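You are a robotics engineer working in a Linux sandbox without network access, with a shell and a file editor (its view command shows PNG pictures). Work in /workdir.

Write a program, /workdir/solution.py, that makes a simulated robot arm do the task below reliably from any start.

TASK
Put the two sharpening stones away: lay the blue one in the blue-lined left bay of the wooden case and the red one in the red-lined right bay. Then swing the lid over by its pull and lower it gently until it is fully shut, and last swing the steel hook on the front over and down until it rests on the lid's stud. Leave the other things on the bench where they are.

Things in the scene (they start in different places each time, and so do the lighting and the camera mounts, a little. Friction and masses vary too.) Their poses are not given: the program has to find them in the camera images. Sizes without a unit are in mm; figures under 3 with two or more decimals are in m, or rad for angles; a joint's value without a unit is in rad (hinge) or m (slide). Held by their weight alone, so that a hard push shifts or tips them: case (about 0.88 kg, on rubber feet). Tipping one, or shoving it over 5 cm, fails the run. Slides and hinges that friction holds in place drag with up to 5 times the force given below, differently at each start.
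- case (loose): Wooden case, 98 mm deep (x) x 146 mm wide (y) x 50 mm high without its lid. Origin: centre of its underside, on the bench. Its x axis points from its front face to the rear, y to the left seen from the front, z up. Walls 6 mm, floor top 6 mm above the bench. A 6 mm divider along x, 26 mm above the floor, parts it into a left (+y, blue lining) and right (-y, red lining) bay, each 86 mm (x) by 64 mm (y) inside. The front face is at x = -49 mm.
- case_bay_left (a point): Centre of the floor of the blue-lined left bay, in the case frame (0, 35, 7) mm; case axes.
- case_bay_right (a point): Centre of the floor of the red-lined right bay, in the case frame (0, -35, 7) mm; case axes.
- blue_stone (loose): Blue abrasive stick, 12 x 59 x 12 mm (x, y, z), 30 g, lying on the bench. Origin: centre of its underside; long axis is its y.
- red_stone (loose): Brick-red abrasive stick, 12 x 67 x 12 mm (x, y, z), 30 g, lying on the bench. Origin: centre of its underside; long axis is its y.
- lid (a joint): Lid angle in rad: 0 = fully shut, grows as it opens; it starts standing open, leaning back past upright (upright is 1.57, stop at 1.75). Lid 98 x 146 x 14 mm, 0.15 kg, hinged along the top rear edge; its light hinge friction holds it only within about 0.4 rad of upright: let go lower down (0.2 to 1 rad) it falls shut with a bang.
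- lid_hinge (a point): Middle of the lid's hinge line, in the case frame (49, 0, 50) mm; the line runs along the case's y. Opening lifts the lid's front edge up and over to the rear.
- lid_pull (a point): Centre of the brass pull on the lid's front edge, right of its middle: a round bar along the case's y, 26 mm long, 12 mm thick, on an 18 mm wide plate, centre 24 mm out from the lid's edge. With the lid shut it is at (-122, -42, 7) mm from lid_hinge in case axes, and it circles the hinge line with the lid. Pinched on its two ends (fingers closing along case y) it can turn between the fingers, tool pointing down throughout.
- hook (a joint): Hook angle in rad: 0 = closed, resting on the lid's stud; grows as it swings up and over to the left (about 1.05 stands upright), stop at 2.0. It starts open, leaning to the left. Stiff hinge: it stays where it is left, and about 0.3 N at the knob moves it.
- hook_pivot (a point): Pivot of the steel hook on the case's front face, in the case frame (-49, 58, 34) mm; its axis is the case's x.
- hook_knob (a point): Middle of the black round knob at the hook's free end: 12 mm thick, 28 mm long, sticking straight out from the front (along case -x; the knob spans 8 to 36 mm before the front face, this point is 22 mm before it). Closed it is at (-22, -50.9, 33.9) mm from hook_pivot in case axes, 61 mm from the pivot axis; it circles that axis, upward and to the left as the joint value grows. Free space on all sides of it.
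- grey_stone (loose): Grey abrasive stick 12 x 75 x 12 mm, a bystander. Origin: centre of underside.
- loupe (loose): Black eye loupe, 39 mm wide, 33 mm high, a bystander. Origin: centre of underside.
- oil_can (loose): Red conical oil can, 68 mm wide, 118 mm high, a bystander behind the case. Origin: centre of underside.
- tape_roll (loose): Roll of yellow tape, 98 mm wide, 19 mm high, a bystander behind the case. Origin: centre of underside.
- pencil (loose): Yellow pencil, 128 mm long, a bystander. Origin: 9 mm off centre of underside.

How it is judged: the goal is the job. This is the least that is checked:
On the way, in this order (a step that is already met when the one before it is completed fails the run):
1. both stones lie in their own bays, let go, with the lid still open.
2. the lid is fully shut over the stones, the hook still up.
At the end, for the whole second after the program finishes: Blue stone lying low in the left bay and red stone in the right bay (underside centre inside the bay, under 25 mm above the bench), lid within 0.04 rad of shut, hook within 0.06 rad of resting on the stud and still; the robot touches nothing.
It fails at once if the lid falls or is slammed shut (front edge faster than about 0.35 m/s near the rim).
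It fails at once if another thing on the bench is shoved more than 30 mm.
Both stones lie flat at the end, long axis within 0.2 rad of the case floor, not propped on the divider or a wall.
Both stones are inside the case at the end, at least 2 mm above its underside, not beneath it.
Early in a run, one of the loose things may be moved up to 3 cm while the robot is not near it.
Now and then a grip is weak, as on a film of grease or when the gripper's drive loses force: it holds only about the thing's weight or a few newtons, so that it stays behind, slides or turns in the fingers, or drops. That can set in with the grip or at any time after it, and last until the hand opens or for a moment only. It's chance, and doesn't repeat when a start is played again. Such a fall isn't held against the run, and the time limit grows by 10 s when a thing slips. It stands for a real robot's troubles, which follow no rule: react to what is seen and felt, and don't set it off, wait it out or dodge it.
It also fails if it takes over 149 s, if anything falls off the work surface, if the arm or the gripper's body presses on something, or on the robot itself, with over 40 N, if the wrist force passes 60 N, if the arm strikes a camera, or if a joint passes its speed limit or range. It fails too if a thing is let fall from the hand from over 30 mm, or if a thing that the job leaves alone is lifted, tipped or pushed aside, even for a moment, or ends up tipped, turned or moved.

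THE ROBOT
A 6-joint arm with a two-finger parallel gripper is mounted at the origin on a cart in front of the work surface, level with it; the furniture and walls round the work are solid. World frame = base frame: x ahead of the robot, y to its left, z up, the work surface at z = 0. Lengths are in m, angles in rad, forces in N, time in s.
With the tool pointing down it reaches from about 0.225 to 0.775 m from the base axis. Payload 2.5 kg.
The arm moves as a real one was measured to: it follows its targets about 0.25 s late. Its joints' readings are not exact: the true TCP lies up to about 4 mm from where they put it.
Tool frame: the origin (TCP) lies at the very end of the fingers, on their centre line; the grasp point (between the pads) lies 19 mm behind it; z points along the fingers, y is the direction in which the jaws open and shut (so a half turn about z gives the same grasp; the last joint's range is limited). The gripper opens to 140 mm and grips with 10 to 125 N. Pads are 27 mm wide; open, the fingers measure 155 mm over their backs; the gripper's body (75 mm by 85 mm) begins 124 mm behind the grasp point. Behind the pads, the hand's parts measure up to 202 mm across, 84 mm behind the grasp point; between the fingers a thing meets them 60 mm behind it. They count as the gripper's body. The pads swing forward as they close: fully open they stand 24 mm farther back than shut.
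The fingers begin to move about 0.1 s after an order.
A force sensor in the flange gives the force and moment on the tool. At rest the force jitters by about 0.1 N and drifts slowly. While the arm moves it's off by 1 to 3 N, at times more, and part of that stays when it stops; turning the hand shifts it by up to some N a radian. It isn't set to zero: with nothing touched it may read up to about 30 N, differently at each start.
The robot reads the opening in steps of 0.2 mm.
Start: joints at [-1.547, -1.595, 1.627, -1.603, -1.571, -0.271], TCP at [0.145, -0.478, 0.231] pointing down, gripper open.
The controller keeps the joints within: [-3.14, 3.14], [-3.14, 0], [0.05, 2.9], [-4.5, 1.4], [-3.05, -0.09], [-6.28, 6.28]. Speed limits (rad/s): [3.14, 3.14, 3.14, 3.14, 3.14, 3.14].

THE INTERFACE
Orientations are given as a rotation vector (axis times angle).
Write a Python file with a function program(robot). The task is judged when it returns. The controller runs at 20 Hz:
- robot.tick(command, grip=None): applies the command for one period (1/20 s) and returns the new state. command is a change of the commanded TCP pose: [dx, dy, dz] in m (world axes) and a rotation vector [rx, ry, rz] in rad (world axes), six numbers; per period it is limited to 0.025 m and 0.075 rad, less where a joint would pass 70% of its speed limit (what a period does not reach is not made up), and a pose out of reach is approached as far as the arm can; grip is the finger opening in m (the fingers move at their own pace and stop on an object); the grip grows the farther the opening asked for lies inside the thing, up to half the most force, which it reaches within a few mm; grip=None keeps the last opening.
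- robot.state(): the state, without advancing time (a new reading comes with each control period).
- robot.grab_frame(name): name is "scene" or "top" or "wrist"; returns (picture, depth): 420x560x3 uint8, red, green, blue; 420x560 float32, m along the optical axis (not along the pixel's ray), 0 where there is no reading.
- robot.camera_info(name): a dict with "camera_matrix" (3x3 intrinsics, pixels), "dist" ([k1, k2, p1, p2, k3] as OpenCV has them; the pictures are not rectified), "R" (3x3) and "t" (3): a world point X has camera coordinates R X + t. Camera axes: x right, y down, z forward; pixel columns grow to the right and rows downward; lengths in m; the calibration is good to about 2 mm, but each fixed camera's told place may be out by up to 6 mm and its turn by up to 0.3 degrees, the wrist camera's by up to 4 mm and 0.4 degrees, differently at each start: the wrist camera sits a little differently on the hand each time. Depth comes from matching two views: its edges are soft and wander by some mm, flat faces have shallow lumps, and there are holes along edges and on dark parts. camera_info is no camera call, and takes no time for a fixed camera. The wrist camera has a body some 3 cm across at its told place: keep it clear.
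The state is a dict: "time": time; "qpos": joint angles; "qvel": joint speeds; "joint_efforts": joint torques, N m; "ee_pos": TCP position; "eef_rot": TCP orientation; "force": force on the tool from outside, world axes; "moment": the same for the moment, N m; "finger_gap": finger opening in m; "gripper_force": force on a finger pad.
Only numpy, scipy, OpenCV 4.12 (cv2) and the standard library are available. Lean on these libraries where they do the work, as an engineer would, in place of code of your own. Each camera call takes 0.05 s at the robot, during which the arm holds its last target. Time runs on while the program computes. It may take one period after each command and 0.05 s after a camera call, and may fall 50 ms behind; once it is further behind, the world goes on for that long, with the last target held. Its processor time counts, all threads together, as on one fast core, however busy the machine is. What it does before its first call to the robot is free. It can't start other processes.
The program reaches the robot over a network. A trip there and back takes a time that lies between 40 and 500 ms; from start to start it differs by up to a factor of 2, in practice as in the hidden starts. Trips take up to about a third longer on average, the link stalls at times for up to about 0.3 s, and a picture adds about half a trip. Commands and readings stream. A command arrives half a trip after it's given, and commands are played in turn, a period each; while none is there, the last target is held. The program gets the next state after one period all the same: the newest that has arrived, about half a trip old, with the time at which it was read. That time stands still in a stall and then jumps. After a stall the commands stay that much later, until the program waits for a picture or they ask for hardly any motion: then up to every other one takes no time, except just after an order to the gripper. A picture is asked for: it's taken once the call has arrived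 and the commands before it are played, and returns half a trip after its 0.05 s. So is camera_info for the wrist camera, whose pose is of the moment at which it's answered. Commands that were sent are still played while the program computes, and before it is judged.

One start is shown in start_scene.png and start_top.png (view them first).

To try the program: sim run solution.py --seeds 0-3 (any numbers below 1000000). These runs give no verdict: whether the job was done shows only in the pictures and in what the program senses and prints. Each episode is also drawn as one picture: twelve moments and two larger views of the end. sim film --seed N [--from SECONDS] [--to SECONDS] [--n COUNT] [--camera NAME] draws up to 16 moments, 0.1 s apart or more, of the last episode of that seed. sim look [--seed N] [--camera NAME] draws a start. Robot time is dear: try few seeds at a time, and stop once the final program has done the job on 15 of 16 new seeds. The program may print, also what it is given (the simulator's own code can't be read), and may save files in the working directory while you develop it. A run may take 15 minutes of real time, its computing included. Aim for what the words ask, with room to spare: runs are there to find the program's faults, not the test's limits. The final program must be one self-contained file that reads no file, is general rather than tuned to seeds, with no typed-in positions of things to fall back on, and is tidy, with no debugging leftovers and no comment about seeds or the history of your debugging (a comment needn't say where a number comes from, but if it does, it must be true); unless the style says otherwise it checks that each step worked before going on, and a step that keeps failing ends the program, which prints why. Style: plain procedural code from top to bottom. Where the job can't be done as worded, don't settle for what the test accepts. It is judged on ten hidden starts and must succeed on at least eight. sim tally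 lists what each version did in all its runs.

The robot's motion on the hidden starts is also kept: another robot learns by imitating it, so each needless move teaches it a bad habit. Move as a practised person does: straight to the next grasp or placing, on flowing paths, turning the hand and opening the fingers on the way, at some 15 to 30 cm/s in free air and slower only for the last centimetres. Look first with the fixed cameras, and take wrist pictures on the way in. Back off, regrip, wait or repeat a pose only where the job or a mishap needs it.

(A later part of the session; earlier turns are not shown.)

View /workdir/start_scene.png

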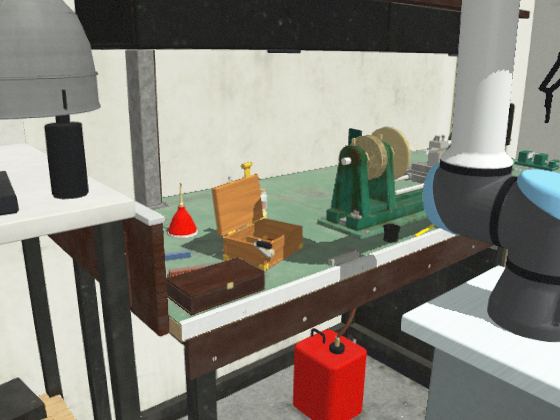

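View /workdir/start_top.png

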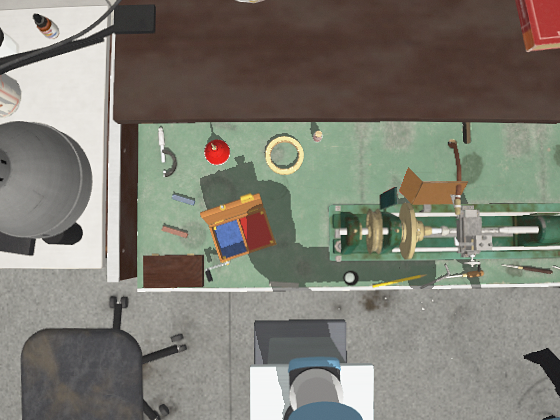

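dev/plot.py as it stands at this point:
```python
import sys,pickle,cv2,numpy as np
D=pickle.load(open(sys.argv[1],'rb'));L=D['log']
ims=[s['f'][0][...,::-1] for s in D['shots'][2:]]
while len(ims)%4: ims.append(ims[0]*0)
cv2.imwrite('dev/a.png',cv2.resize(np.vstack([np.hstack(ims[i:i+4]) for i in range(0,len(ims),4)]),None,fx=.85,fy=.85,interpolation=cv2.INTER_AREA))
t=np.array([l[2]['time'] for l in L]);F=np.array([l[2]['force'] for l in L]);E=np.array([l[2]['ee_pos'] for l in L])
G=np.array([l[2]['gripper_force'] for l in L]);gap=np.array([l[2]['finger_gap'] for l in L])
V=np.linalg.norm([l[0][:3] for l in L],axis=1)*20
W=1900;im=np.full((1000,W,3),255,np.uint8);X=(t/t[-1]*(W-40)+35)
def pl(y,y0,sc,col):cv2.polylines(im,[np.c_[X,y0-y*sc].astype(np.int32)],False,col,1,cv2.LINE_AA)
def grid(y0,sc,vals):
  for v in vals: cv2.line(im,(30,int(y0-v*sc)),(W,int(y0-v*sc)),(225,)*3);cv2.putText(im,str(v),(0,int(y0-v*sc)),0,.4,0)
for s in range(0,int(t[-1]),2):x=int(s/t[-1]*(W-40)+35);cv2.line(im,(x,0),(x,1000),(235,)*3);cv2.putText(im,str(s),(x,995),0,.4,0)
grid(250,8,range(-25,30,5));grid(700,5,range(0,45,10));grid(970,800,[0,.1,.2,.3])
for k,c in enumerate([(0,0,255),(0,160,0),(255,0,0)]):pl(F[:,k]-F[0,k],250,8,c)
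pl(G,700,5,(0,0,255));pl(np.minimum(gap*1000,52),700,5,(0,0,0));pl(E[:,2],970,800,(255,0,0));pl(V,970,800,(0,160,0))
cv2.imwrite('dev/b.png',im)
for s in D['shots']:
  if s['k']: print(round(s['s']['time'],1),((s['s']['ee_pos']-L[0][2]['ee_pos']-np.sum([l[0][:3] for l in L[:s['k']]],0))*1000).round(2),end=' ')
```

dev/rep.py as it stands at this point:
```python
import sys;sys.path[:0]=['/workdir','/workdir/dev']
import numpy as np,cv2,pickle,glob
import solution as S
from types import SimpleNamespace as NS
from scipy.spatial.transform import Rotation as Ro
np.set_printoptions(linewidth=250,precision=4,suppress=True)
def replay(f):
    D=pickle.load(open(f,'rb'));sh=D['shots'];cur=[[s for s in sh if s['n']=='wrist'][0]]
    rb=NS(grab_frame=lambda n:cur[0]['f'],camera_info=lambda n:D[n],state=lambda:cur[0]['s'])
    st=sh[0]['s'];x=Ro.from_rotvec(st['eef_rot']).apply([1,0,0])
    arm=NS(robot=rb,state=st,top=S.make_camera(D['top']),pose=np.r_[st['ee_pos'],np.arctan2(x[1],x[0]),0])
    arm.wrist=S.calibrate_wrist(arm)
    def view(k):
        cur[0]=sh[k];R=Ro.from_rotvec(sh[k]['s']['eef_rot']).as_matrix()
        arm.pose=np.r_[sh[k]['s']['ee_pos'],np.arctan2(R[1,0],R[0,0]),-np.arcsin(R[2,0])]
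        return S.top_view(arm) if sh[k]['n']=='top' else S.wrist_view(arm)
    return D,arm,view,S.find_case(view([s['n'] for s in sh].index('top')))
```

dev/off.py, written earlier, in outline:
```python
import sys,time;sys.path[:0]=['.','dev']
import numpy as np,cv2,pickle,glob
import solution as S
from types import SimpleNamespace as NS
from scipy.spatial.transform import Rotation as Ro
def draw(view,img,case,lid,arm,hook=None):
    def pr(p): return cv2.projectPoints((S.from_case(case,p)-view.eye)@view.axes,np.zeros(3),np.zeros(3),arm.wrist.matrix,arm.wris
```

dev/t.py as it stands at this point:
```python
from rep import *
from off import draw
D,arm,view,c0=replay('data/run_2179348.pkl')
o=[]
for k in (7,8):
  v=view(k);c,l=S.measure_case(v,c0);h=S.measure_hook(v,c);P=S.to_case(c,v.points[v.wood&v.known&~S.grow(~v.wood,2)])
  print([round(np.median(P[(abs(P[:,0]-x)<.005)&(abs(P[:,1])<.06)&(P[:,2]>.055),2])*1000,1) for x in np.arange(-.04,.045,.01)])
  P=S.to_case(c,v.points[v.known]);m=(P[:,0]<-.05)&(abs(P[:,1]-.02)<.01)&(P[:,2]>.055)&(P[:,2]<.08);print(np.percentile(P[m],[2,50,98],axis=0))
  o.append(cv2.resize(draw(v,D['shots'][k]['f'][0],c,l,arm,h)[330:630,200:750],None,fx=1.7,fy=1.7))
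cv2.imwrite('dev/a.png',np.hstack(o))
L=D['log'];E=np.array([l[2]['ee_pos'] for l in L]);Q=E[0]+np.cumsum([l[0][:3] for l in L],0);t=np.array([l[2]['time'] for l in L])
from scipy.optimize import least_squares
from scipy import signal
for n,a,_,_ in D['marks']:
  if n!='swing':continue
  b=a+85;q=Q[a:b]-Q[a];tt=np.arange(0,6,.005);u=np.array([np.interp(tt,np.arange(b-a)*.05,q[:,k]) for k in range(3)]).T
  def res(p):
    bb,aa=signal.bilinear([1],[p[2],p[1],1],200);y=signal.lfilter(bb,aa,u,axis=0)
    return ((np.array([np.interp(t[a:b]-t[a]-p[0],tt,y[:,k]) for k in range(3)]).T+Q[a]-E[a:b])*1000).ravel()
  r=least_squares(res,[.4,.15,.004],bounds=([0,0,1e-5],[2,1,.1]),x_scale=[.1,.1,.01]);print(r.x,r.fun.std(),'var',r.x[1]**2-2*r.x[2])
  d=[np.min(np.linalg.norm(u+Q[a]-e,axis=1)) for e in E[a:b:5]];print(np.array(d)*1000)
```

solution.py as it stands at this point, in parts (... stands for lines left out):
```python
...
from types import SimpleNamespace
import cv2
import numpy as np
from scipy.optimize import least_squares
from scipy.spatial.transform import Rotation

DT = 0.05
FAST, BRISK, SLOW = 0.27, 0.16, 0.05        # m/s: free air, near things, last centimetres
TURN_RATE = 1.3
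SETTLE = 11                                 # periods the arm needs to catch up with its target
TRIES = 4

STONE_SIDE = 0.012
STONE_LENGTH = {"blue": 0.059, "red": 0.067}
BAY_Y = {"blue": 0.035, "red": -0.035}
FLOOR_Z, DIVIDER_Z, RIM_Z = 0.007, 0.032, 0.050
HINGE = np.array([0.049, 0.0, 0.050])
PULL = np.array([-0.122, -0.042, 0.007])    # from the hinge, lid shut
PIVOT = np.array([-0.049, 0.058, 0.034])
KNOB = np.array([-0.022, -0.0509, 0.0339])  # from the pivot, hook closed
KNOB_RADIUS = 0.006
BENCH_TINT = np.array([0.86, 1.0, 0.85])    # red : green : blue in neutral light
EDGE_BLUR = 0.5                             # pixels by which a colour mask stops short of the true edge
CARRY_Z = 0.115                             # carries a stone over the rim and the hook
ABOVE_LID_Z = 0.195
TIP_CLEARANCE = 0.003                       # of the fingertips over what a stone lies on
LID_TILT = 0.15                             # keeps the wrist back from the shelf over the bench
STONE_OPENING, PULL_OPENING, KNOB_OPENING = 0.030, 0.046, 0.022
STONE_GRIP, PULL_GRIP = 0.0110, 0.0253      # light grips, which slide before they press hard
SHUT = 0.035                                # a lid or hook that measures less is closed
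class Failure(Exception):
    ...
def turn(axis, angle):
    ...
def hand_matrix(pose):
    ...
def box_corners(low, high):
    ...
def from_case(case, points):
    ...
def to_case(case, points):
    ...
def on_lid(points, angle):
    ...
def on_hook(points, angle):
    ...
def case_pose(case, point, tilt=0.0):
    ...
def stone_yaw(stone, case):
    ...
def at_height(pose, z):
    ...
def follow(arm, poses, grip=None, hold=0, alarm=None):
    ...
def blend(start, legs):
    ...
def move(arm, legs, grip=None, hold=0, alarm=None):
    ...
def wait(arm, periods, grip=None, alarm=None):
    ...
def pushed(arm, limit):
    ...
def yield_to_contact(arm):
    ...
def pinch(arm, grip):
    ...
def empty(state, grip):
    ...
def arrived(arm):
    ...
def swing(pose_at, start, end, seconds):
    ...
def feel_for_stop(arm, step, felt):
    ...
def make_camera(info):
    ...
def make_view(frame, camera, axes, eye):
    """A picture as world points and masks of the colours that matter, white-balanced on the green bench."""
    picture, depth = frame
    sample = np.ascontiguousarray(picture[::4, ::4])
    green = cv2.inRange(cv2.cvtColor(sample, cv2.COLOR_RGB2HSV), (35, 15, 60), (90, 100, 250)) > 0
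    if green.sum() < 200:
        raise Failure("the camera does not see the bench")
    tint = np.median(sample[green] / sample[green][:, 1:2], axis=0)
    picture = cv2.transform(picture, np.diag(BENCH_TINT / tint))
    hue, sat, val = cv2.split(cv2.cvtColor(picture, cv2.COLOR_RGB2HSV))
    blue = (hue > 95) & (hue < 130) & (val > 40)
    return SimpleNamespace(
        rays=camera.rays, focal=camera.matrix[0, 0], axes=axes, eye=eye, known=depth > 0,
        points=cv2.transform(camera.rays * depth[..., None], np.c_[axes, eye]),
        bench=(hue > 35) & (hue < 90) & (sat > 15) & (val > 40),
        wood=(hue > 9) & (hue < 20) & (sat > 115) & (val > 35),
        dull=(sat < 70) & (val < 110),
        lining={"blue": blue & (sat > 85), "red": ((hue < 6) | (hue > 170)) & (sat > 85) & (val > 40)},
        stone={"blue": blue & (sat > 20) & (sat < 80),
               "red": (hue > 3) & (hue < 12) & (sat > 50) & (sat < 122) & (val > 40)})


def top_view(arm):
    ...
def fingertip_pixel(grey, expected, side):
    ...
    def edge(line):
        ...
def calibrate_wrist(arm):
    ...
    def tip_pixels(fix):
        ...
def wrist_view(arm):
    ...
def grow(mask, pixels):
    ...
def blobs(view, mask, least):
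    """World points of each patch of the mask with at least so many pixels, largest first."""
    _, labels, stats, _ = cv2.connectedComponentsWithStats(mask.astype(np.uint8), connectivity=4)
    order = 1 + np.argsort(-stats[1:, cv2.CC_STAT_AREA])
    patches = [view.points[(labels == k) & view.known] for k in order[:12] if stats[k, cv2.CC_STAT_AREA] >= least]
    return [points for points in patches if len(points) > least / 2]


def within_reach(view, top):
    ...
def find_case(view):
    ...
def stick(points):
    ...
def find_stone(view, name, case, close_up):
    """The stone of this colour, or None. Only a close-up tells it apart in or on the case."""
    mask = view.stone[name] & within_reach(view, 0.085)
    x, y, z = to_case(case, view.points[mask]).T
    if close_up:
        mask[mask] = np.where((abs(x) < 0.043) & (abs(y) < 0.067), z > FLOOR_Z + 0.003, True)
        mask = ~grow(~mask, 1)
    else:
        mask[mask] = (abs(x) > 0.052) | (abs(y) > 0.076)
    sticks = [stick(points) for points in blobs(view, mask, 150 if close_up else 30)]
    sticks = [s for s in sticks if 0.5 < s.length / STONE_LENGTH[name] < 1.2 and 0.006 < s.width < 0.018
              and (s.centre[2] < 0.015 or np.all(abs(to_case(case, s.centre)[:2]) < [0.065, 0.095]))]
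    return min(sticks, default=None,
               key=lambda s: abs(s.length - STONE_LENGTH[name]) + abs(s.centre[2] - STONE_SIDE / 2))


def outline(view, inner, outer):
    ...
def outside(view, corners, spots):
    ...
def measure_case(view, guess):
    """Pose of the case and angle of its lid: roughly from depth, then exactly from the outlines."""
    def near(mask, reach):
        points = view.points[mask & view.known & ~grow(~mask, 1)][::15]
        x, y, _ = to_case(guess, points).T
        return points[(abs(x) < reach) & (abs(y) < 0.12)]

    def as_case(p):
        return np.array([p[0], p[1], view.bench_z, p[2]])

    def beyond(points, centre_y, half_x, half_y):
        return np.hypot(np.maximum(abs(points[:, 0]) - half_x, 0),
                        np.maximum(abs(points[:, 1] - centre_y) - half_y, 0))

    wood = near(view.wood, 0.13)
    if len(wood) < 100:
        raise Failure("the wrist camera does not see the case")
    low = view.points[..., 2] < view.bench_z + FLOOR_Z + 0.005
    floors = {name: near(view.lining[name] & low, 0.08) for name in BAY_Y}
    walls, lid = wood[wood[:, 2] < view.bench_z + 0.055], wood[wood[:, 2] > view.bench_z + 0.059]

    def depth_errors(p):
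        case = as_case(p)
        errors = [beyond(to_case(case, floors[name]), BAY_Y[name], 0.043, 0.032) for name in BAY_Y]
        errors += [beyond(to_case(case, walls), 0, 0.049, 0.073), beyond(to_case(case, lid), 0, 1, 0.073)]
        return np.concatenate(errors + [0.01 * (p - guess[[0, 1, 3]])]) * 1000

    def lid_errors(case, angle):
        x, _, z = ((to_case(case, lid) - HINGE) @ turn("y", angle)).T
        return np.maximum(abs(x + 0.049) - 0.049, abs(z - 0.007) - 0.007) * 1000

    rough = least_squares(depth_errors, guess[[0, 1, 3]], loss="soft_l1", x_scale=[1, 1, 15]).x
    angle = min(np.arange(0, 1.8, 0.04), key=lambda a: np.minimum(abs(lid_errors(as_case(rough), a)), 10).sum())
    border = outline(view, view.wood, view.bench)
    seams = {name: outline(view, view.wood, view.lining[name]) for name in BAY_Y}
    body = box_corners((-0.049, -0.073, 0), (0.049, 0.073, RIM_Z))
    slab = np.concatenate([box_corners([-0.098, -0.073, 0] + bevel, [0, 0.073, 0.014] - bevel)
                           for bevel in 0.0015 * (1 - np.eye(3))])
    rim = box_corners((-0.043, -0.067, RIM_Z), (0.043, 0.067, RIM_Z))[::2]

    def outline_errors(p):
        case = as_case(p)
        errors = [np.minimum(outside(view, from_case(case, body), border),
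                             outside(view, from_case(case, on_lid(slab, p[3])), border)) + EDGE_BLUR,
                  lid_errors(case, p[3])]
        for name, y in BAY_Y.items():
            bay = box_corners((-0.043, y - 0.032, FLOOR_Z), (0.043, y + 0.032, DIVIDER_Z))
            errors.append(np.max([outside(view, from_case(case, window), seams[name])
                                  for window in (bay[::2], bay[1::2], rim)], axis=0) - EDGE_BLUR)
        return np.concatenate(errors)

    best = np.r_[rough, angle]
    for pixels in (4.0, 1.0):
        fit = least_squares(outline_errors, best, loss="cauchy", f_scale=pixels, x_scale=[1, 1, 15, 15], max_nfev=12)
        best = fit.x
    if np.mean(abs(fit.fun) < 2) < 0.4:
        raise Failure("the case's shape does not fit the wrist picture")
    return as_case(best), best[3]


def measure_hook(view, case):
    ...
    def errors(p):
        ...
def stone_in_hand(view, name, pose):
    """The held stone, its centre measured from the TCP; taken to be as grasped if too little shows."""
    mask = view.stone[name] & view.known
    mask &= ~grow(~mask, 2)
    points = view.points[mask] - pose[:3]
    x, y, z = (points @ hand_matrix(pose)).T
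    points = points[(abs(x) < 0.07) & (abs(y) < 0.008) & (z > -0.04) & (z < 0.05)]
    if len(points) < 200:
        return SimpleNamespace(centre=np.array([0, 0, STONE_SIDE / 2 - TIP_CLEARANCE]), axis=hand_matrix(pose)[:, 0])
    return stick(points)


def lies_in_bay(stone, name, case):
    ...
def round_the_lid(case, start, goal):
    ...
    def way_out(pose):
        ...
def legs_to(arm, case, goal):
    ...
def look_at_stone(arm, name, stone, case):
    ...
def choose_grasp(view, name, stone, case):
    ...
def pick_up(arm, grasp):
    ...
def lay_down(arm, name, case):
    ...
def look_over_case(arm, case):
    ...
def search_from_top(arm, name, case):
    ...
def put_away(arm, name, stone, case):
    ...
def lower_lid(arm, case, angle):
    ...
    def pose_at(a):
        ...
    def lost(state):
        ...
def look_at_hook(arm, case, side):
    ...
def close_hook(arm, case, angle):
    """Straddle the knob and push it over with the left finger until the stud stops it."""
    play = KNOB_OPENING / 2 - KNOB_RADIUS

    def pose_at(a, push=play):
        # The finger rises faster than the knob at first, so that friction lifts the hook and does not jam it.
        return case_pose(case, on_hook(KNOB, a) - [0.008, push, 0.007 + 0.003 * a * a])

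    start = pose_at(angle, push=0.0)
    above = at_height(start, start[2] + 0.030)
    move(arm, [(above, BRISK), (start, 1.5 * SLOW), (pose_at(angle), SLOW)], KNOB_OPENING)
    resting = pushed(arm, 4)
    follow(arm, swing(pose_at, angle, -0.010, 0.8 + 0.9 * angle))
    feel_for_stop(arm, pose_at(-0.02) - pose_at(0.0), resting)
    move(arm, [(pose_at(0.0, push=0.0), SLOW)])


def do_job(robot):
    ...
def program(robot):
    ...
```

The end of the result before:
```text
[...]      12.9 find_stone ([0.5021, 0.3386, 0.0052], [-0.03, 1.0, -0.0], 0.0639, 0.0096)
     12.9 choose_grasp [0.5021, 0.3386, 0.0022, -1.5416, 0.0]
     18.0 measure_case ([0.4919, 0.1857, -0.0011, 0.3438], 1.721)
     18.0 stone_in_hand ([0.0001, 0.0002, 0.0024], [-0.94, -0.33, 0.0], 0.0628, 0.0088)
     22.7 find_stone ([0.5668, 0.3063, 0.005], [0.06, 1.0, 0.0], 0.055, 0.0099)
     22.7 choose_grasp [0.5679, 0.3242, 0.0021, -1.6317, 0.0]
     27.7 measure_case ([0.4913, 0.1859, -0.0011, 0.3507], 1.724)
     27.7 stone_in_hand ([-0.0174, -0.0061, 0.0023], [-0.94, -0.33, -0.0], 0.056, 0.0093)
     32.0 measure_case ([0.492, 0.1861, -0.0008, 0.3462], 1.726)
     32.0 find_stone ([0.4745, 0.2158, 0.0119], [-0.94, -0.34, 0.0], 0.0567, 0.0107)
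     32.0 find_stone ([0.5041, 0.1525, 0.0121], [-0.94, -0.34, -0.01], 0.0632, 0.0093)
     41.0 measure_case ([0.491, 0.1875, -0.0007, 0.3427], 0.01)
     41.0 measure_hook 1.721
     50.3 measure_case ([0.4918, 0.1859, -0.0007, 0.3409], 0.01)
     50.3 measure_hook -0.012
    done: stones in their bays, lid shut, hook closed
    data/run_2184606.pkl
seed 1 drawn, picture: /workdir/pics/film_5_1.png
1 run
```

```bash
cd /workdir; python3 dev/plot.py data/run_2184606.pkl
```

View /workdir/dev/a.png

View /workdir/dev/b.png

```text
6.8 [ 0.01 -0.05  0.07] 9.7 [0.   0.06 0.01] 12.9 [ 0.02 -0.01  0.03] 17.9 [-0.04  0.08 -0.03] 22.7 [-0.05  0.    0.05] 27.7 [-0.03  0.08 -0.01] 32.0 [-0.03  0.05 -0.01] 41.0 [ 0.04 -0.14 -0.03] 50.2 [-0.   -0.   -0.02]
```

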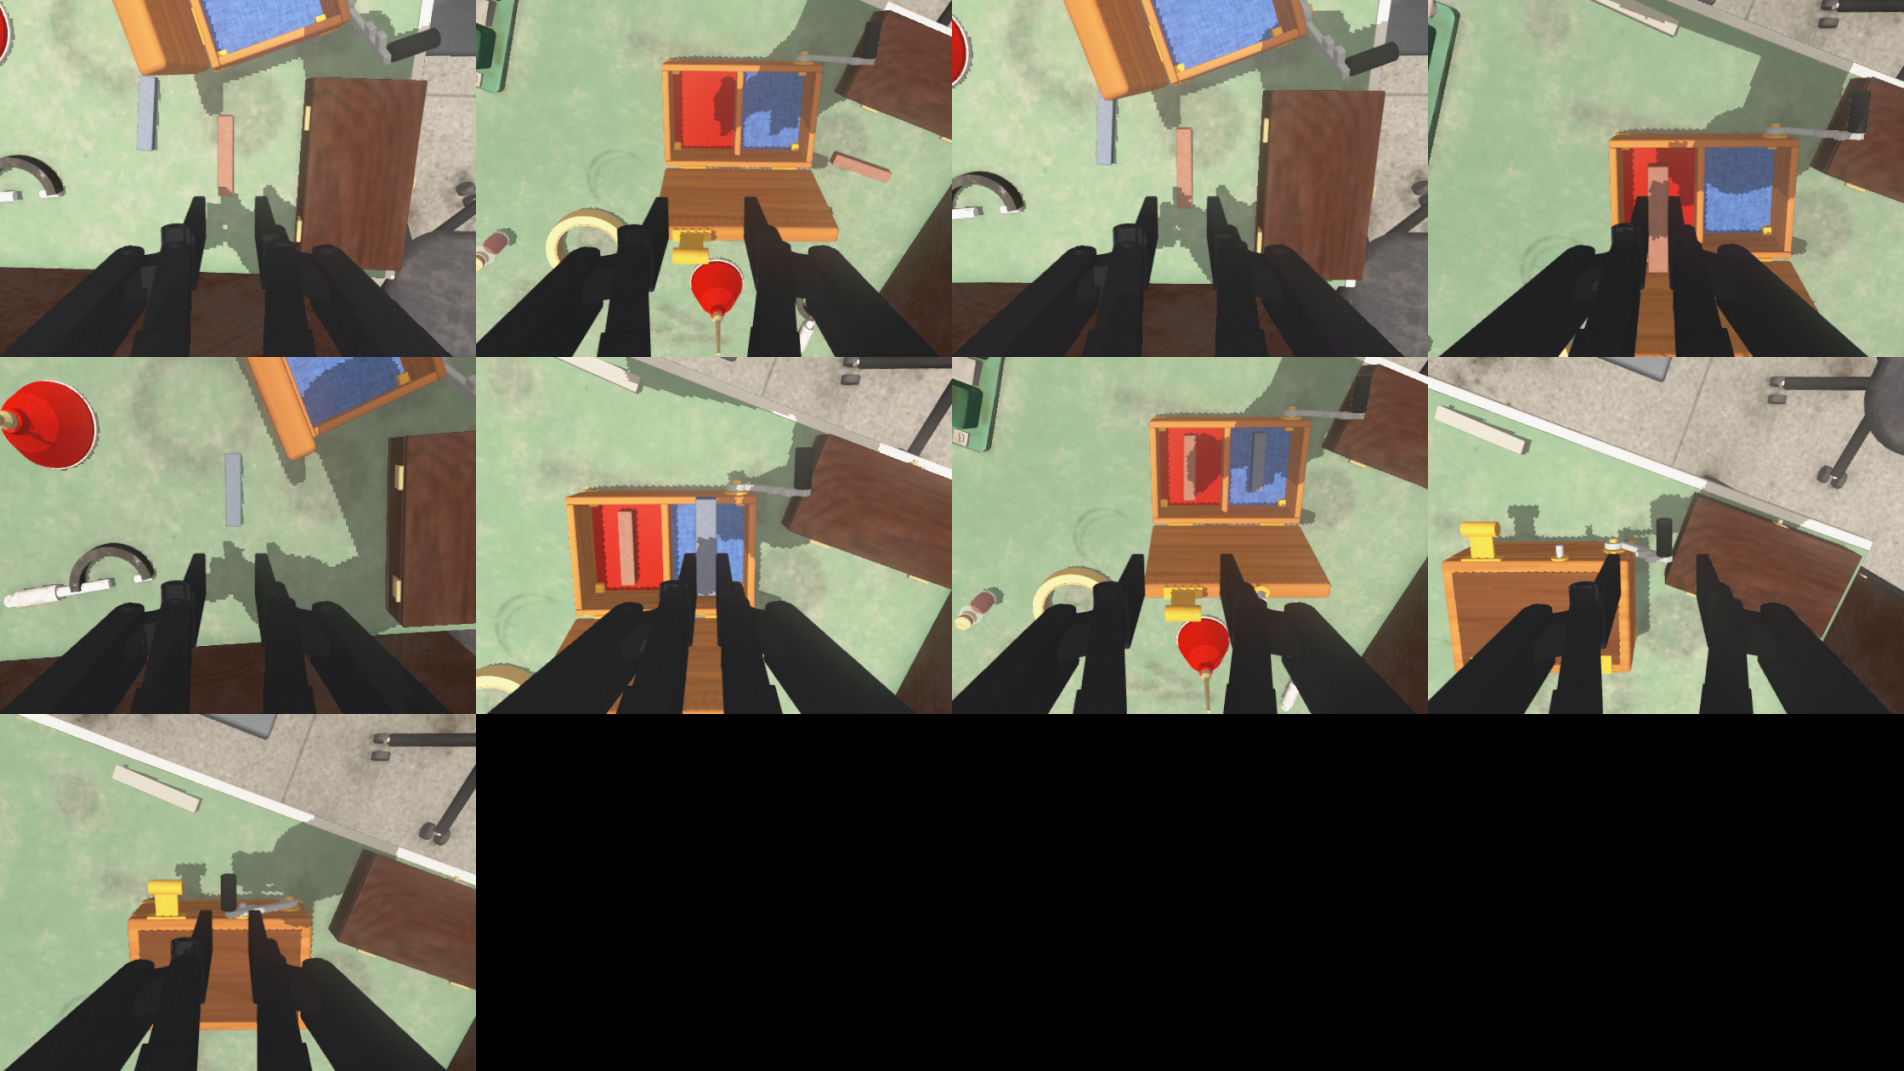

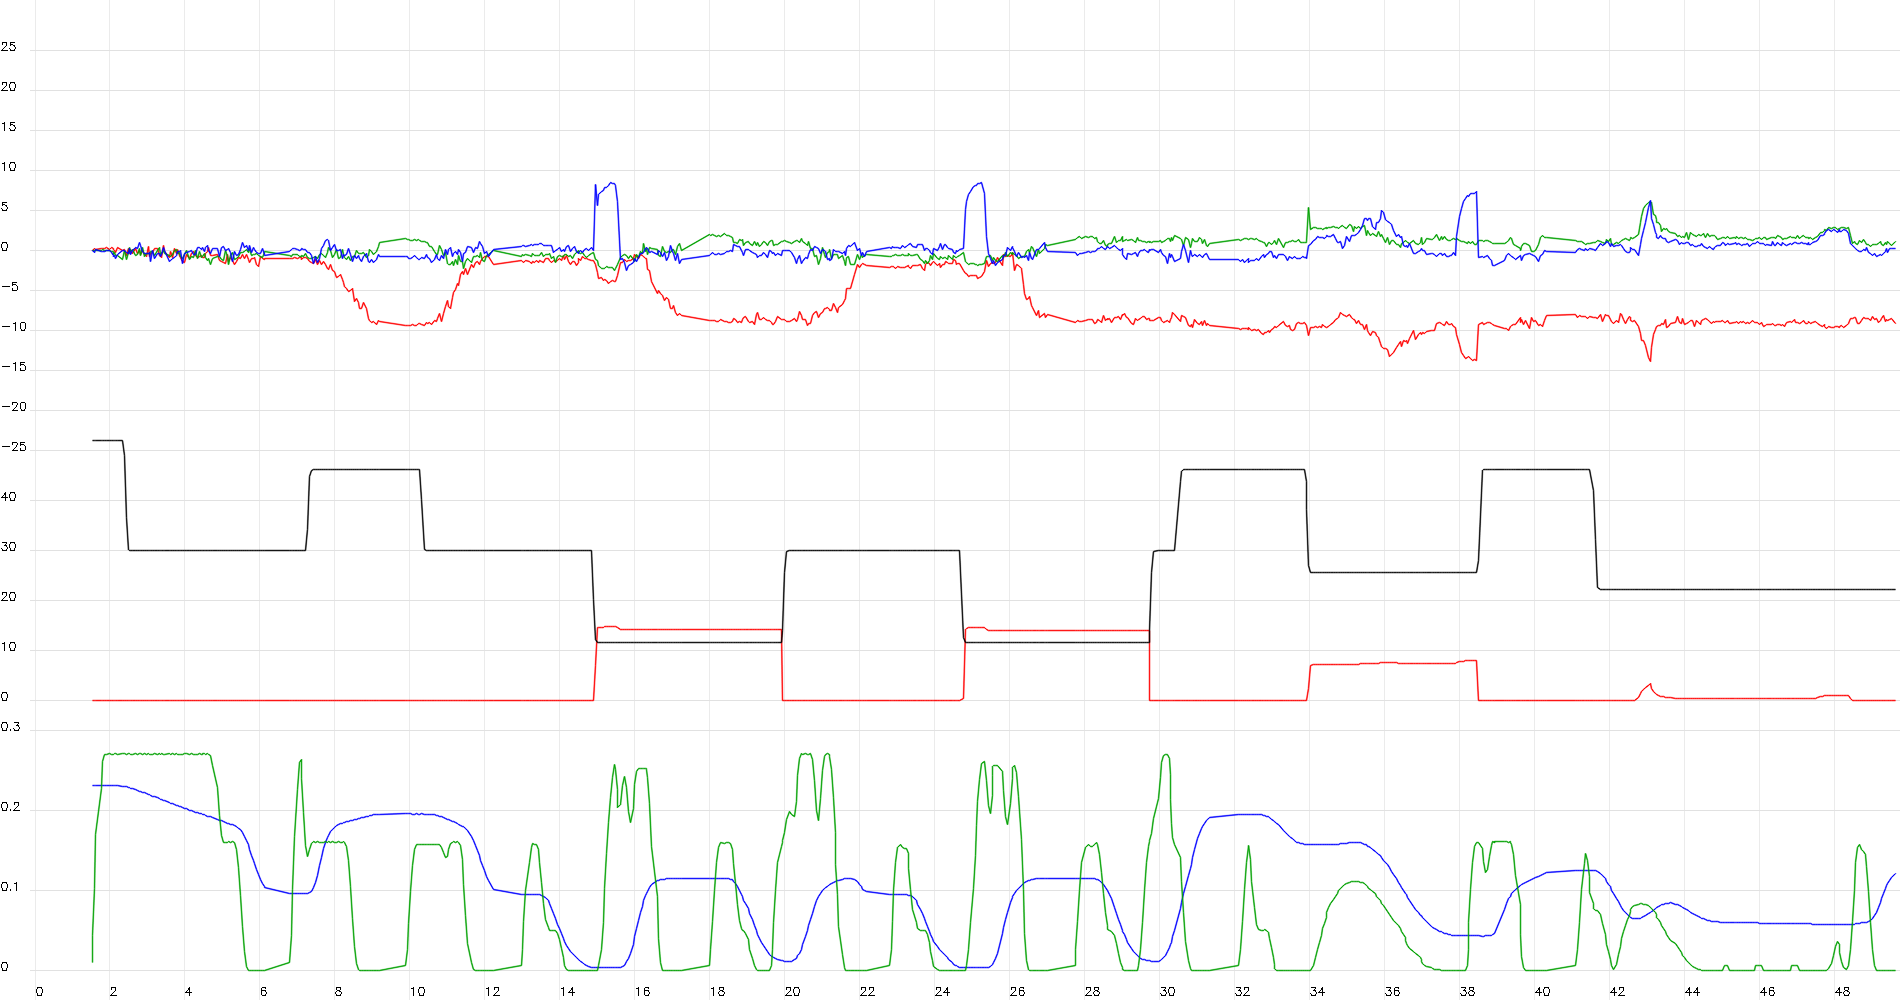

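```bash
cd /workdir; cat > dev/t.py <<'E'
from rep import *
from off import draw
import re
D,arm,view,c0=replay('data/run_2184606.pkl')
v=view(2);m=v.stone['red']&S.within_reach(v,.085);m2=~S.grow(~m,1)
print([(len(p),S.stick(p).centre,S.stick(p).length) for p in S.blobs(v,m2,150)])
h=cv2.cvtColor(D['shots'][2]['f'][0],cv2.COLOR_RGB2HSV);print(h[150:220:10,265].T,h[150:220:10,420].T)
cv2.imwrite('dev/a.png',np.hstack([m*255,m2*255,v.wood*255]).astype(np.uint8))
src=open('solution.py').read()
for bev,top in ((.0015,.014),(.0025,.014),(.0035,.014),(.0025,.015),(.0035,.015),(.0045,.015)):
  T=type(S)('T');exec(src.replace('0.0015 * (1',f'{bev} * (1').replace('0.073, 0.014]',f'0.073, {top}]').replace('return as_case(best), best[3]','return np.r_[best[:2]*1000,best[2:],fit.cost]'),T.__dict__)
  print(bev,top)
  for f,ks in (('2184606',(8,9,10)),('2179348',(6,7,8))):
    D,arm,view,c0=replay(f'data/run_{f}.pkl');print('  ',*[T.measure_case(view(k),c0).round(3) for k in ks])
E
python3 dev/t.py
```

View /workdir/dev/a.png

```text
[(16456, array([0.3954, 0.3478, 0.0294]), np.float64(0.13899639430957555)), (1526, array([0.4966, 0.4507, 0.0215]), np.float64(0.05610288904274979)), (623, array([0.5064, 0.4502, 0.0662]), np.float64(0.03406699695622107)), (301, array([0.4304, 0.2269, 0.0198]), np.float64(0.02245247419775461)), (275, array([0.4623, 0.2541, 0.0276]), np.float64(0.06321673651996394)), (255, array([0.4319, 0.4512, 0.0584]), np.float64(0.019691851863430216)), (195, array([0.5015, 0.3609, 0.005 ]), np.float64(0.02027112121774192))]
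[[ 11  11  10  11  10  10  10]
 [ 93  94  98  94  94  98  98]
 [228 228 227 229 228 229 227]] [[  9   9   9   9   9   9   9]
 [134 138 131 131 135 135 139]
 [118 118 113 109 113 115 112]]
0.0015 0.014
   [ 492.004  186.133    0.346    1.726 1101.386] [ 491.041  187.516    0.343    0.01  1702.374] [491.831 185.941   0.341   0.01  575.142]
   [495.698 144.794   0.066   1.721 269.836] [ 495.029  146.782    0.061    0.012 1237.413] [495.662 145.062   0.06    0.012 437.56 ]
0.0025 0.014
   [ 491.933  186.211    0.348    1.728 1098.357] [ 491.288  187.046    0.342    0.01  1692.234] [491.971 185.934   0.341   0.01  533.231]
   [495.645 144.879   0.068   1.723 268.5  ] [ 495.131  146.568    0.062    0.012 1212.033] [495.866 145.127   0.061   0.012 406.949]
0.0035 0.014
   [ 491.883  186.276    0.35     1.728 1152.58 ] [ 491.601  186.624    0.34     0.011 1703.089] [492.209 186.014   0.341   0.012 533.13 ]
   [495.6   144.942   0.07    1.723 320.698] [ 495.336  146.324    0.062    0.013 1218.153] [496.138 145.163   0.062   0.013 416.531]
0.0025 0.015
   [ 491.946  186.197    0.348    1.726 1091.488] [ 491.027  187.498    0.343    0.01  1702.126] [491.776 185.858   0.34    0.01  571.514]
   [495.652 144.868   0.068   1.721 259.256] [ 495.002  146.774    0.061    0.012 1236.522] [495.611 145.067   0.06    0.012 439.868]
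0.0035 0.015
   [ 491.886  186.276    0.35     1.728 1114.873] [ 491.304  187.055    0.342    0.01  1694.524] [491.964 185.963   0.341   0.011 540.508]
   [495.601 144.943   0.07    1.723 294.032] [ 495.148  146.585    0.062    0.012 1216.166] [495.867 145.131   0.061   0.012 413.693]
0.0045 0.015
   [ 491.879  186.313    0.351    1.728 1186.399] [ 491.607  186.628    0.341    0.011 1708.152] [492.21  186.022   0.341   0.012 541.505]
   [495.59  144.968   0.071   1.723 365.4  ] [ 495.342  146.322    0.062    0.013 1224.11 ] [496.144 145.156   0.062   0.013 421.908]
```

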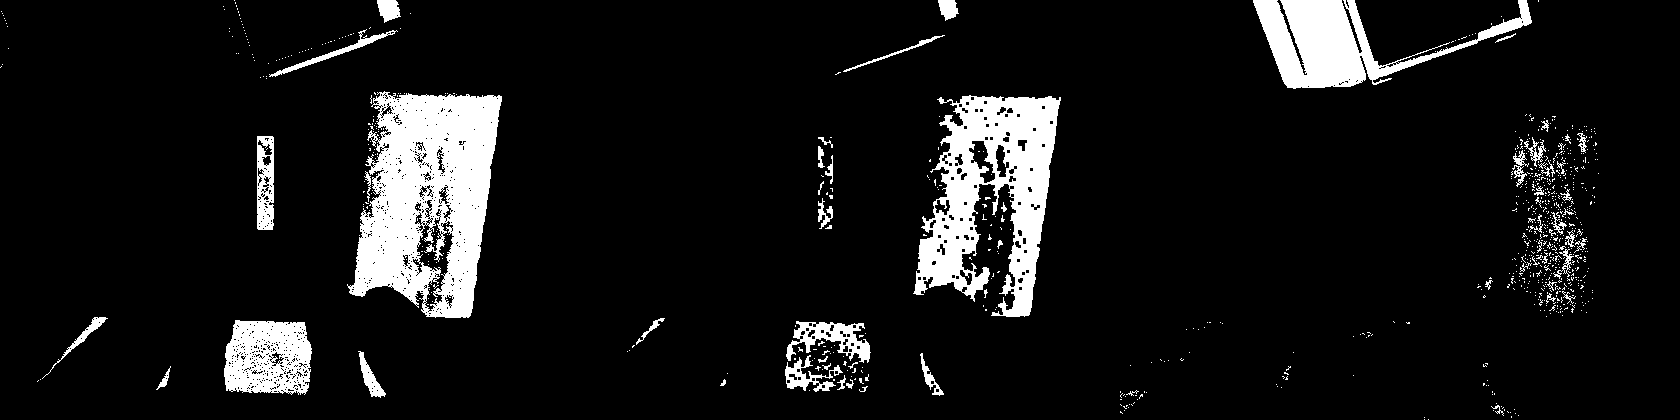

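```bash
cd /workdir; cat > dev/sc.py <<'E'
from rep import *
import sys
o=[]
for f in sys.argv[1:]:
  D,arm,view,c0=replay(f);im=np.zeros((400,460,3),np.uint8);c=None
  for k in range(len(D['shots'])-1,1,-1):
    if D['shots'][k]['n']!='wrist':continue
    v=view(k)
    if c is None:
      try:c,l=S.measure_case(v,c0)
      except S.Failure: continue
    p=D['shots'][k]['f'][0];s=p[::4,::4].copy();g=cv2.inRange(cv2.cvtColor(s,cv2.COLOR_RGB2HSV),(35,15,60),(90,100,250))>0
    t=np.median(s[g]/s[g][:,1:2],0);h=cv2.cvtColor(cv2.blur(cv2.transform(p,np.diag(S.BENCH_TINT/t)),(3,3)).astype(np.float32)/255,cv2.COLOR_RGB2HSV)
    P=S.to_case(c,v.points.reshape(-1,3)).reshape(420,560,3);x,y,z=P.transpose(2,0,1);H=((h[...,0]+20)%360-20)/2;Sa=h[...,1]*255
    warm=v.known&(H<25)&(Sa>40)&(h[...,2]>.16)
    flat=cv2.morphologyEx(H.astype(np.float32),cv2.MORPH_GRADIENT,np.ones((5,5)))<4
    inb=(abs(x)<.04)&(abs(abs(y)-.035)<.028)
    W=v.points
    cls=[((abs(x)<.085)&(abs(y)<.076)&~inb&(z>.015),(0,160,255)),((W[...,0]<.44)&(W[...,1]>.27)&(abs(z-.04)<.005),(90,90,90)),(inb&(z<.009),(0,0,255)),((inb&(abs(z-.019)<.003))|((abs(z-.012)<.003)&(W[...,0]>.45)&(W[...,1]>.27)&(W[...,1]<.42)&(y>.08)),(0,255,0))]
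    for m,col in cls:
      m=~S.grow(~(m&warm),1)&flat
      for a,b in zip(H[m][::7],Sa[m][::7]): im[int(np.clip(400-(b-50)*2,0,399)),int(np.clip((a+3)*20,0,459))]=col
  for a in range(0,20,2):cv2.putText(im,str(a),((a+3)*20,395),0,.4,(255,255,255))
  for b in range(60,250,20):cv2.putText(im,'%d-'%b,(0,400-(b-50)*2+4),0,.4,(255,255,255))
  o.append(im)
while len(o)%4:o.append(o[0]*0)
cv2.imwrite('dev/a.png',np.vstack([np.hstack(o[i:i+4]) for i in range(0,len(o),4)]))
E
python3 dev/sc.py data/run_*
```

View /workdir/dev/a.png

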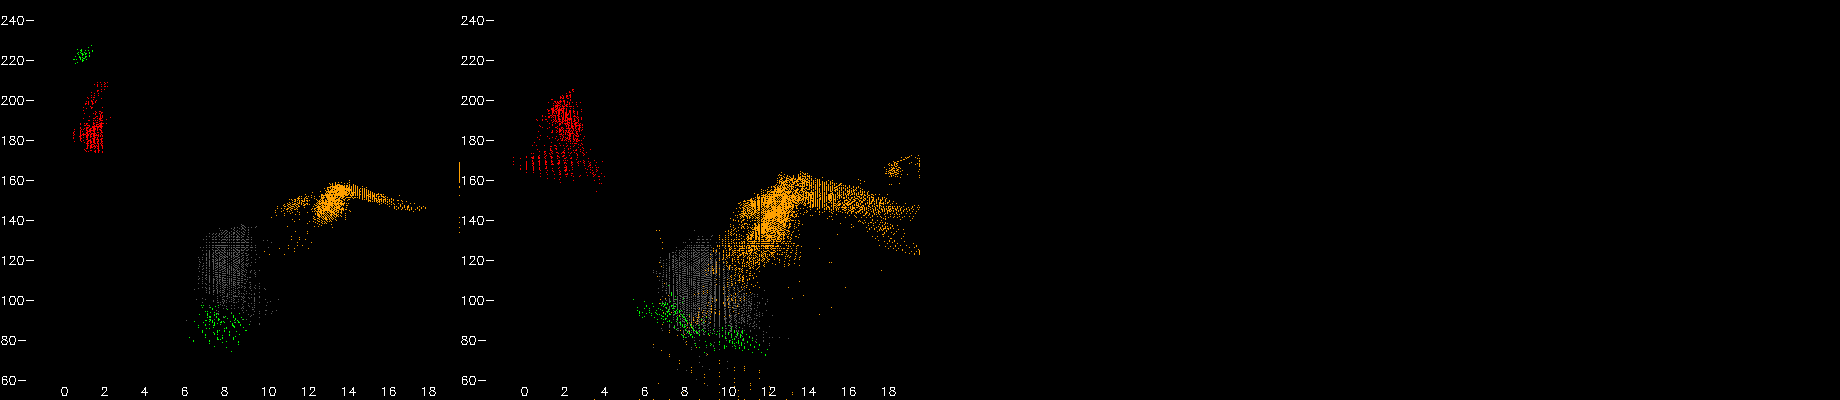

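```bash
cd /workdir; python3 - <<'E'
s=open('solution.py').read()
s=s.replace("wood=(hue > 9) & (hue < 20) & (sat > 115) & (val > 35)","wood=(hue > 9) & (hue < 22) & (sat > 112) & (val > 35)")
s=s.replace("(hue > 3) & (hue < 12) & (sat > 50) & (sat < 122) & (val > 40)","(hue > 2) & (hue < 16) & (sat > 45) & (sat < 116) & (val > 40)")
s=s.replace("0.0015 * (1 - np","0.003 * (1 - np")
s=s.replace("SETTLE = 11 ","SETTLE = 12 ")
s=s.replace("        mask = ~grow(~mask, 1)\n","        mask = ~grow(cv2.medianBlur(mask.astype(np.uint8), 5) == 0, 1)\n")
s=s.replace("order[:12]","order[:20]")
s=s.replace('''    mask = view.stone[name] & view.known
    mask &= ~grow(~mask, 2)
''','''    mask = view.known & ~grow(cv2.medianBlur(view.stone[name].astype(np.uint8), 5) == 0, 2)
''')
a=s.index("        # The finger rises");b=s.index("    move(arm, [(pose_at(0.0, push=0.0), SLOW)])")
s=s[:a]+'''        # The finger rises faster than the knob at first, so that friction lifts the hook and does not jam it.
        x, y, z = on_hook(KNOB, a) - [0.008, push, 0.006 + 0.005 * a * a]
        return case_pose(case, [x, y, max(z, RIM_Z)])

    start = pose_at(angle, push=0.0)
    above = at_height(start, start[2] + 0.035)
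    move(arm, [(above, BRISK), (start, 1.5 * SLOW), (pose_at(angle), SLOW / 2)], KNOB_OPENING)
    resting = pushed(arm, 4)
    follow(arm, swing(pose_at, angle, -0.045, 0.8 + 0.9 * angle))
    feel_for_stop(arm, pose_at(-0.03) - pose_at(0.0), resting)
'''+s[b:]
open('solution.py','w').write(s)
E
cat > dev/touch.py <<'E'
import numpy as np, types
def program(robot):
    S=types.ModuleType('S'); exec(open('/workdir/solution.py').read(),S.__dict__)
    def pick_up(arm,grasp):
        p=grasp.copy();p[0]+=.035;z0=grasp[2]-.003
        S.move(arm,[(S.at_height(p,.04),.15),(S.at_height(p,z0+.005),.05)],.012,25)
        f0=arm.state['force'].copy()
        for k in range(20):
            S.follow(arm,[S.at_height(p,z0+.0045-k*.0005)],hold=20)
            f=arm.state['force']-f0;print('%.1f'%((arm.state['ee_pos'][2]-z0)*1000),f.round(1))
            if f[2]>4:break
        S.move(arm,[(S.at_height(p,.04),.1)]);raise S.Failure('end')
    S.pick_up=pick_up;S.program(robot)
E
sim run dev/touch.py --seeds 2;  sim run dev/wrap.py --seeds 3-5
```

```text
seed 2: ran (25.82 s, 0.17 s of it while the program computed)
  peaks (forces smoothed over 0.04 s; joint_speed as a share of its limit): {'wrist_N': 11.02, 'joint_speed': 0.32}
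  printed:
    4.5 [-0.2  0.   0.6]
    4.0 [-0.1 -0.2  0.4]
    3.6 [-0.5 -0.4  0.4]
    3.0 [ 0.  -0.1  0.3]
    2.6 [-0.3  0.2  0.7]
    2.1 [-0.1  0.2  0.5]
    1.5 [-0.4  0.2  0.8]
    1.0 [-0.1  0.5  0.6]
    0.6 [-0.1  0.5  0.3]
    0.1 [0.  0.4 0.3]
    -0.3 [-1.3 -0.5  2.9]
    -0.4 [-4.4 -2.   9.8]
    stopped: end
seed 2 drawn, picture: /workdir/pics/film_6_2.png
1 run
seed 3: ran (47.33 s, 0.56 s of it while the program computed)
  peaks (forces smoothed over 0.04 s; joint_speed as a share of its limit): {'wrist_N': 17.82, 'joint_speed': 0.34}
  printed:
     2.1 find_stone ([0.5769, 0.3249, 0.0045], [0.23, 0.97, -0.01], 0.058, 0.0114)
     2.1 find_stone ([0.4985, 0.3366, 0.0018], [-0.01, 1.0, -0.04], 0.0644, 0.011)
     7.9 find_stone ([0.4993, 0.3394, 0.0048], [-0.0, 1.0, 0.0], 0.063, 0.0098)
     7.9 choose_grasp [0.4993, 0.3394, 0.0018, -1.5685, 0.0]
     13.6 measure_case ([0.4787, 0.1432, -0.0015, 0.2394], 1.739)
     13.6 stone_in_hand ([-0.0002, -0.0001, 0.0026], [-0.97, -0.25, 0.0], 0.0625, 0.0094)
     18.6 find_stone ([0.5581, 0.3279, 0.0045], [0.25, 0.97, 0.0], 0.0549, 0.01)
     18.6 choose_grasp [0.5581, 0.3279, 0.0015, -1.8207, 0.0]
     24.4 measure_case ([0.4785, 0.1432, -0.0015, 0.2417], 1.579)
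     24.4 stone_in_hand ([-0.0002, -0.0001, 0.0029], [-0.97, -0.23, -0.0], 0.0546, 0.0096)
     28.9 measure_case ([0.4792, 0.1432, -0.0013, 0.2402], 1.744)
     28.9 find_stone ([0.4717, 0.1765, 0.0115], [-0.97, -0.25, 0.0], 0.0548, 0.0105)
     28.9 find_stone ([0.4878, 0.1088, 0.0118], [-0.97, -0.23, -0.01], 0.0626, 0.0091)
     39.0 measure_case ([0.4788, 0.1433, -0.0013, 0.2352], 0.013)
     39.0 measure_hook 1.555
     45.7 measure_case ([0.479, 0.1431, -0.0011, 0.2323], 0.012)
     45.7 measure_hook -0.01
    done: stones in their bays, lid shut, hook closed
    data/run_2188412.pkl
seed 4: ran (47.74 s, 0.72 s of it while the program computed)
  peaks (forces smoothed over 0.04 s; joint_speed as a share of its limit): {'wrist_N': 15.66, 'joint_speed': 0.35}
  printed:
     1.4 find_stone ([0.5743, 0.3456, 0.0004], [0.24, 0.97, 0.01], 0.0596, 0.0111)
     1.4 find_stone ([0.5005, 0.3396, 0.0014], [0.01, 1.0, 0.01], 0.0658, 0.0129)
     6.8 find_stone ([0.5061, 0.3377, 0.0035], [0.02, 1.0, 0.0], 0.0636, 0.0096)
     6.8 choose_grasp [0.5061, 0.3377, 0.0005, -1.5907, 0.0]
     12.1 measure_case ([0.5047, 0.1597, -0.0027, 0.0872], 1.705)
     12.1 stone_in_hand ([-0.0004, -0.0006, 0.0033], [-0.99, -0.11, 0.03], 0.0627, 0.0102)
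     16.9 find_stone ([0.5707, 0.359, 0.0035], [0.23, 0.97, -0.0], 0.0566, 0.0097)
     16.9 choose_grasp [0.5707, 0.359, 0.0005, -1.8067, 0.0]
    the blue stone slipped out of the fingers
     21.5 find_stone ([0.571, 0.3589, 0.0036], [0.23, 0.97, 0.01], 0.0558, 0.0098)
     21.5 choose_grasp [0.571, 0.3589, 0.0006, -1.8076, 0.0]
     26.7 measure_case ([0.5042, 0.1596, -0.0028, 0.0906], 1.707)
     26.7 stone_in_hand ([-0.0005, -0.0001, 0.0028], [-1.0, -0.09, -0.0], 0.0566, 0.0094)
     31.0 measure_case ([0.505, 0.1598, -0.0029, 0.0893], 1.71)
     31.0 find_stone ([0.5022, 0.1941, 0.01], [-1.0, -0.1, 0.0], 0.056, 0.0102)
     31.0 find_stone ([0.5086, 0.1247, 0.0102], [-1.0, -0.08, 0.0], 0.0631, 0.0091)
     39.8 measure_case ([0.5047, 0.1597, -0.0027, 0.0895], 0.016)
     39.8 measure_hook 1.552
     46.1 measure_case ([0.5052, 0.1596, -0.0025, 0.0856], 0.016)
     46.1 measure_hook 0.002
    done: stones in their bays, lid shut, hook closed
    data/run_2188549.pkl
seed 5: ran (46.56 s, 0.5 s of it while the program computed)
  peaks (forces smoothed over 0.04 s; joint_speed as a share of its limit): {'wrist_N': 8.05, 'joint_speed': 0.35}
  printed:
     2.1 find_stone ([0.4982, 0.3393, -0.0003], [0.31, 0.95, -0.07], 0.0588, 0.0115)
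     2.1 find_stone ([0.5692, 0.361, 0.0003], [0.19, 0.98, -0.02], 0.0668, 0.0114)
     7.8 find_stone ([0.4988, 0.3378, 0.0048], [0.32, 0.95, 0.01], 0.0559, 0.0095)
     7.8 choose_grasp [0.4988, 0.3378, 0.0018, -1.8987, 0.0]
     13.2 measure_case ([0.5189, 0.1636, -0.0014, 0.1496], 1.685)
     13.2 stone_in_hand ([-0.0007, -0.0001, 0.0027], [-0.99, -0.15, 0.0], 0.0552, 0.0094)
     18.2 find_stone ([0.5698, 0.3594, 0.0047], [0.19, 0.98, 0.0], 0.0626, 0.0097)
     18.2 choose_grasp [0.5698, 0.3594, 0.0017, -1.7596, 0.0]
     23.9 measure_case ([0.5195, 0.1633, -0.0014, 0.1516], 1.685)
     23.9 stone_in_hand ([-0.0003, -0.0, 0.0028], [-0.99, -0.15, 0.0], 0.0629, 0.0093)
     28.4 measure_case ([0.5197, 0.164, -0.0012, 0.1521], 1.689)
     28.4 find_stone ([0.5151, 0.198, 0.0117], [-0.99, -0.15, 0.0], 0.0557, 0.0097)
     28.4 find_stone ([0.5254, 0.1288, 0.0119], [-0.99, -0.15, -0.01], 0.0619, 0.0092)
     38.1 measure_case ([0.5193, 0.1639, -0.0013, 0.1489], 0.013)
     38.1 measure_hook 1.551
     44.9 measure_case ([0.5197, 0.1638, -0.0011, 0.1511], 0.013)
     44.9 measure_hook 0.005
    done: stones in their bays, lid shut, hook closed
    data/run_2188393.pkl
seed 3 drawn, picture: /workdir/pics/film_9_3.png
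seed 4 drawn, picture: /workdir/pics/film_9_4.png
seed 5 drawn, picture: /workdir/pics/film_9_5.png
3 run
```

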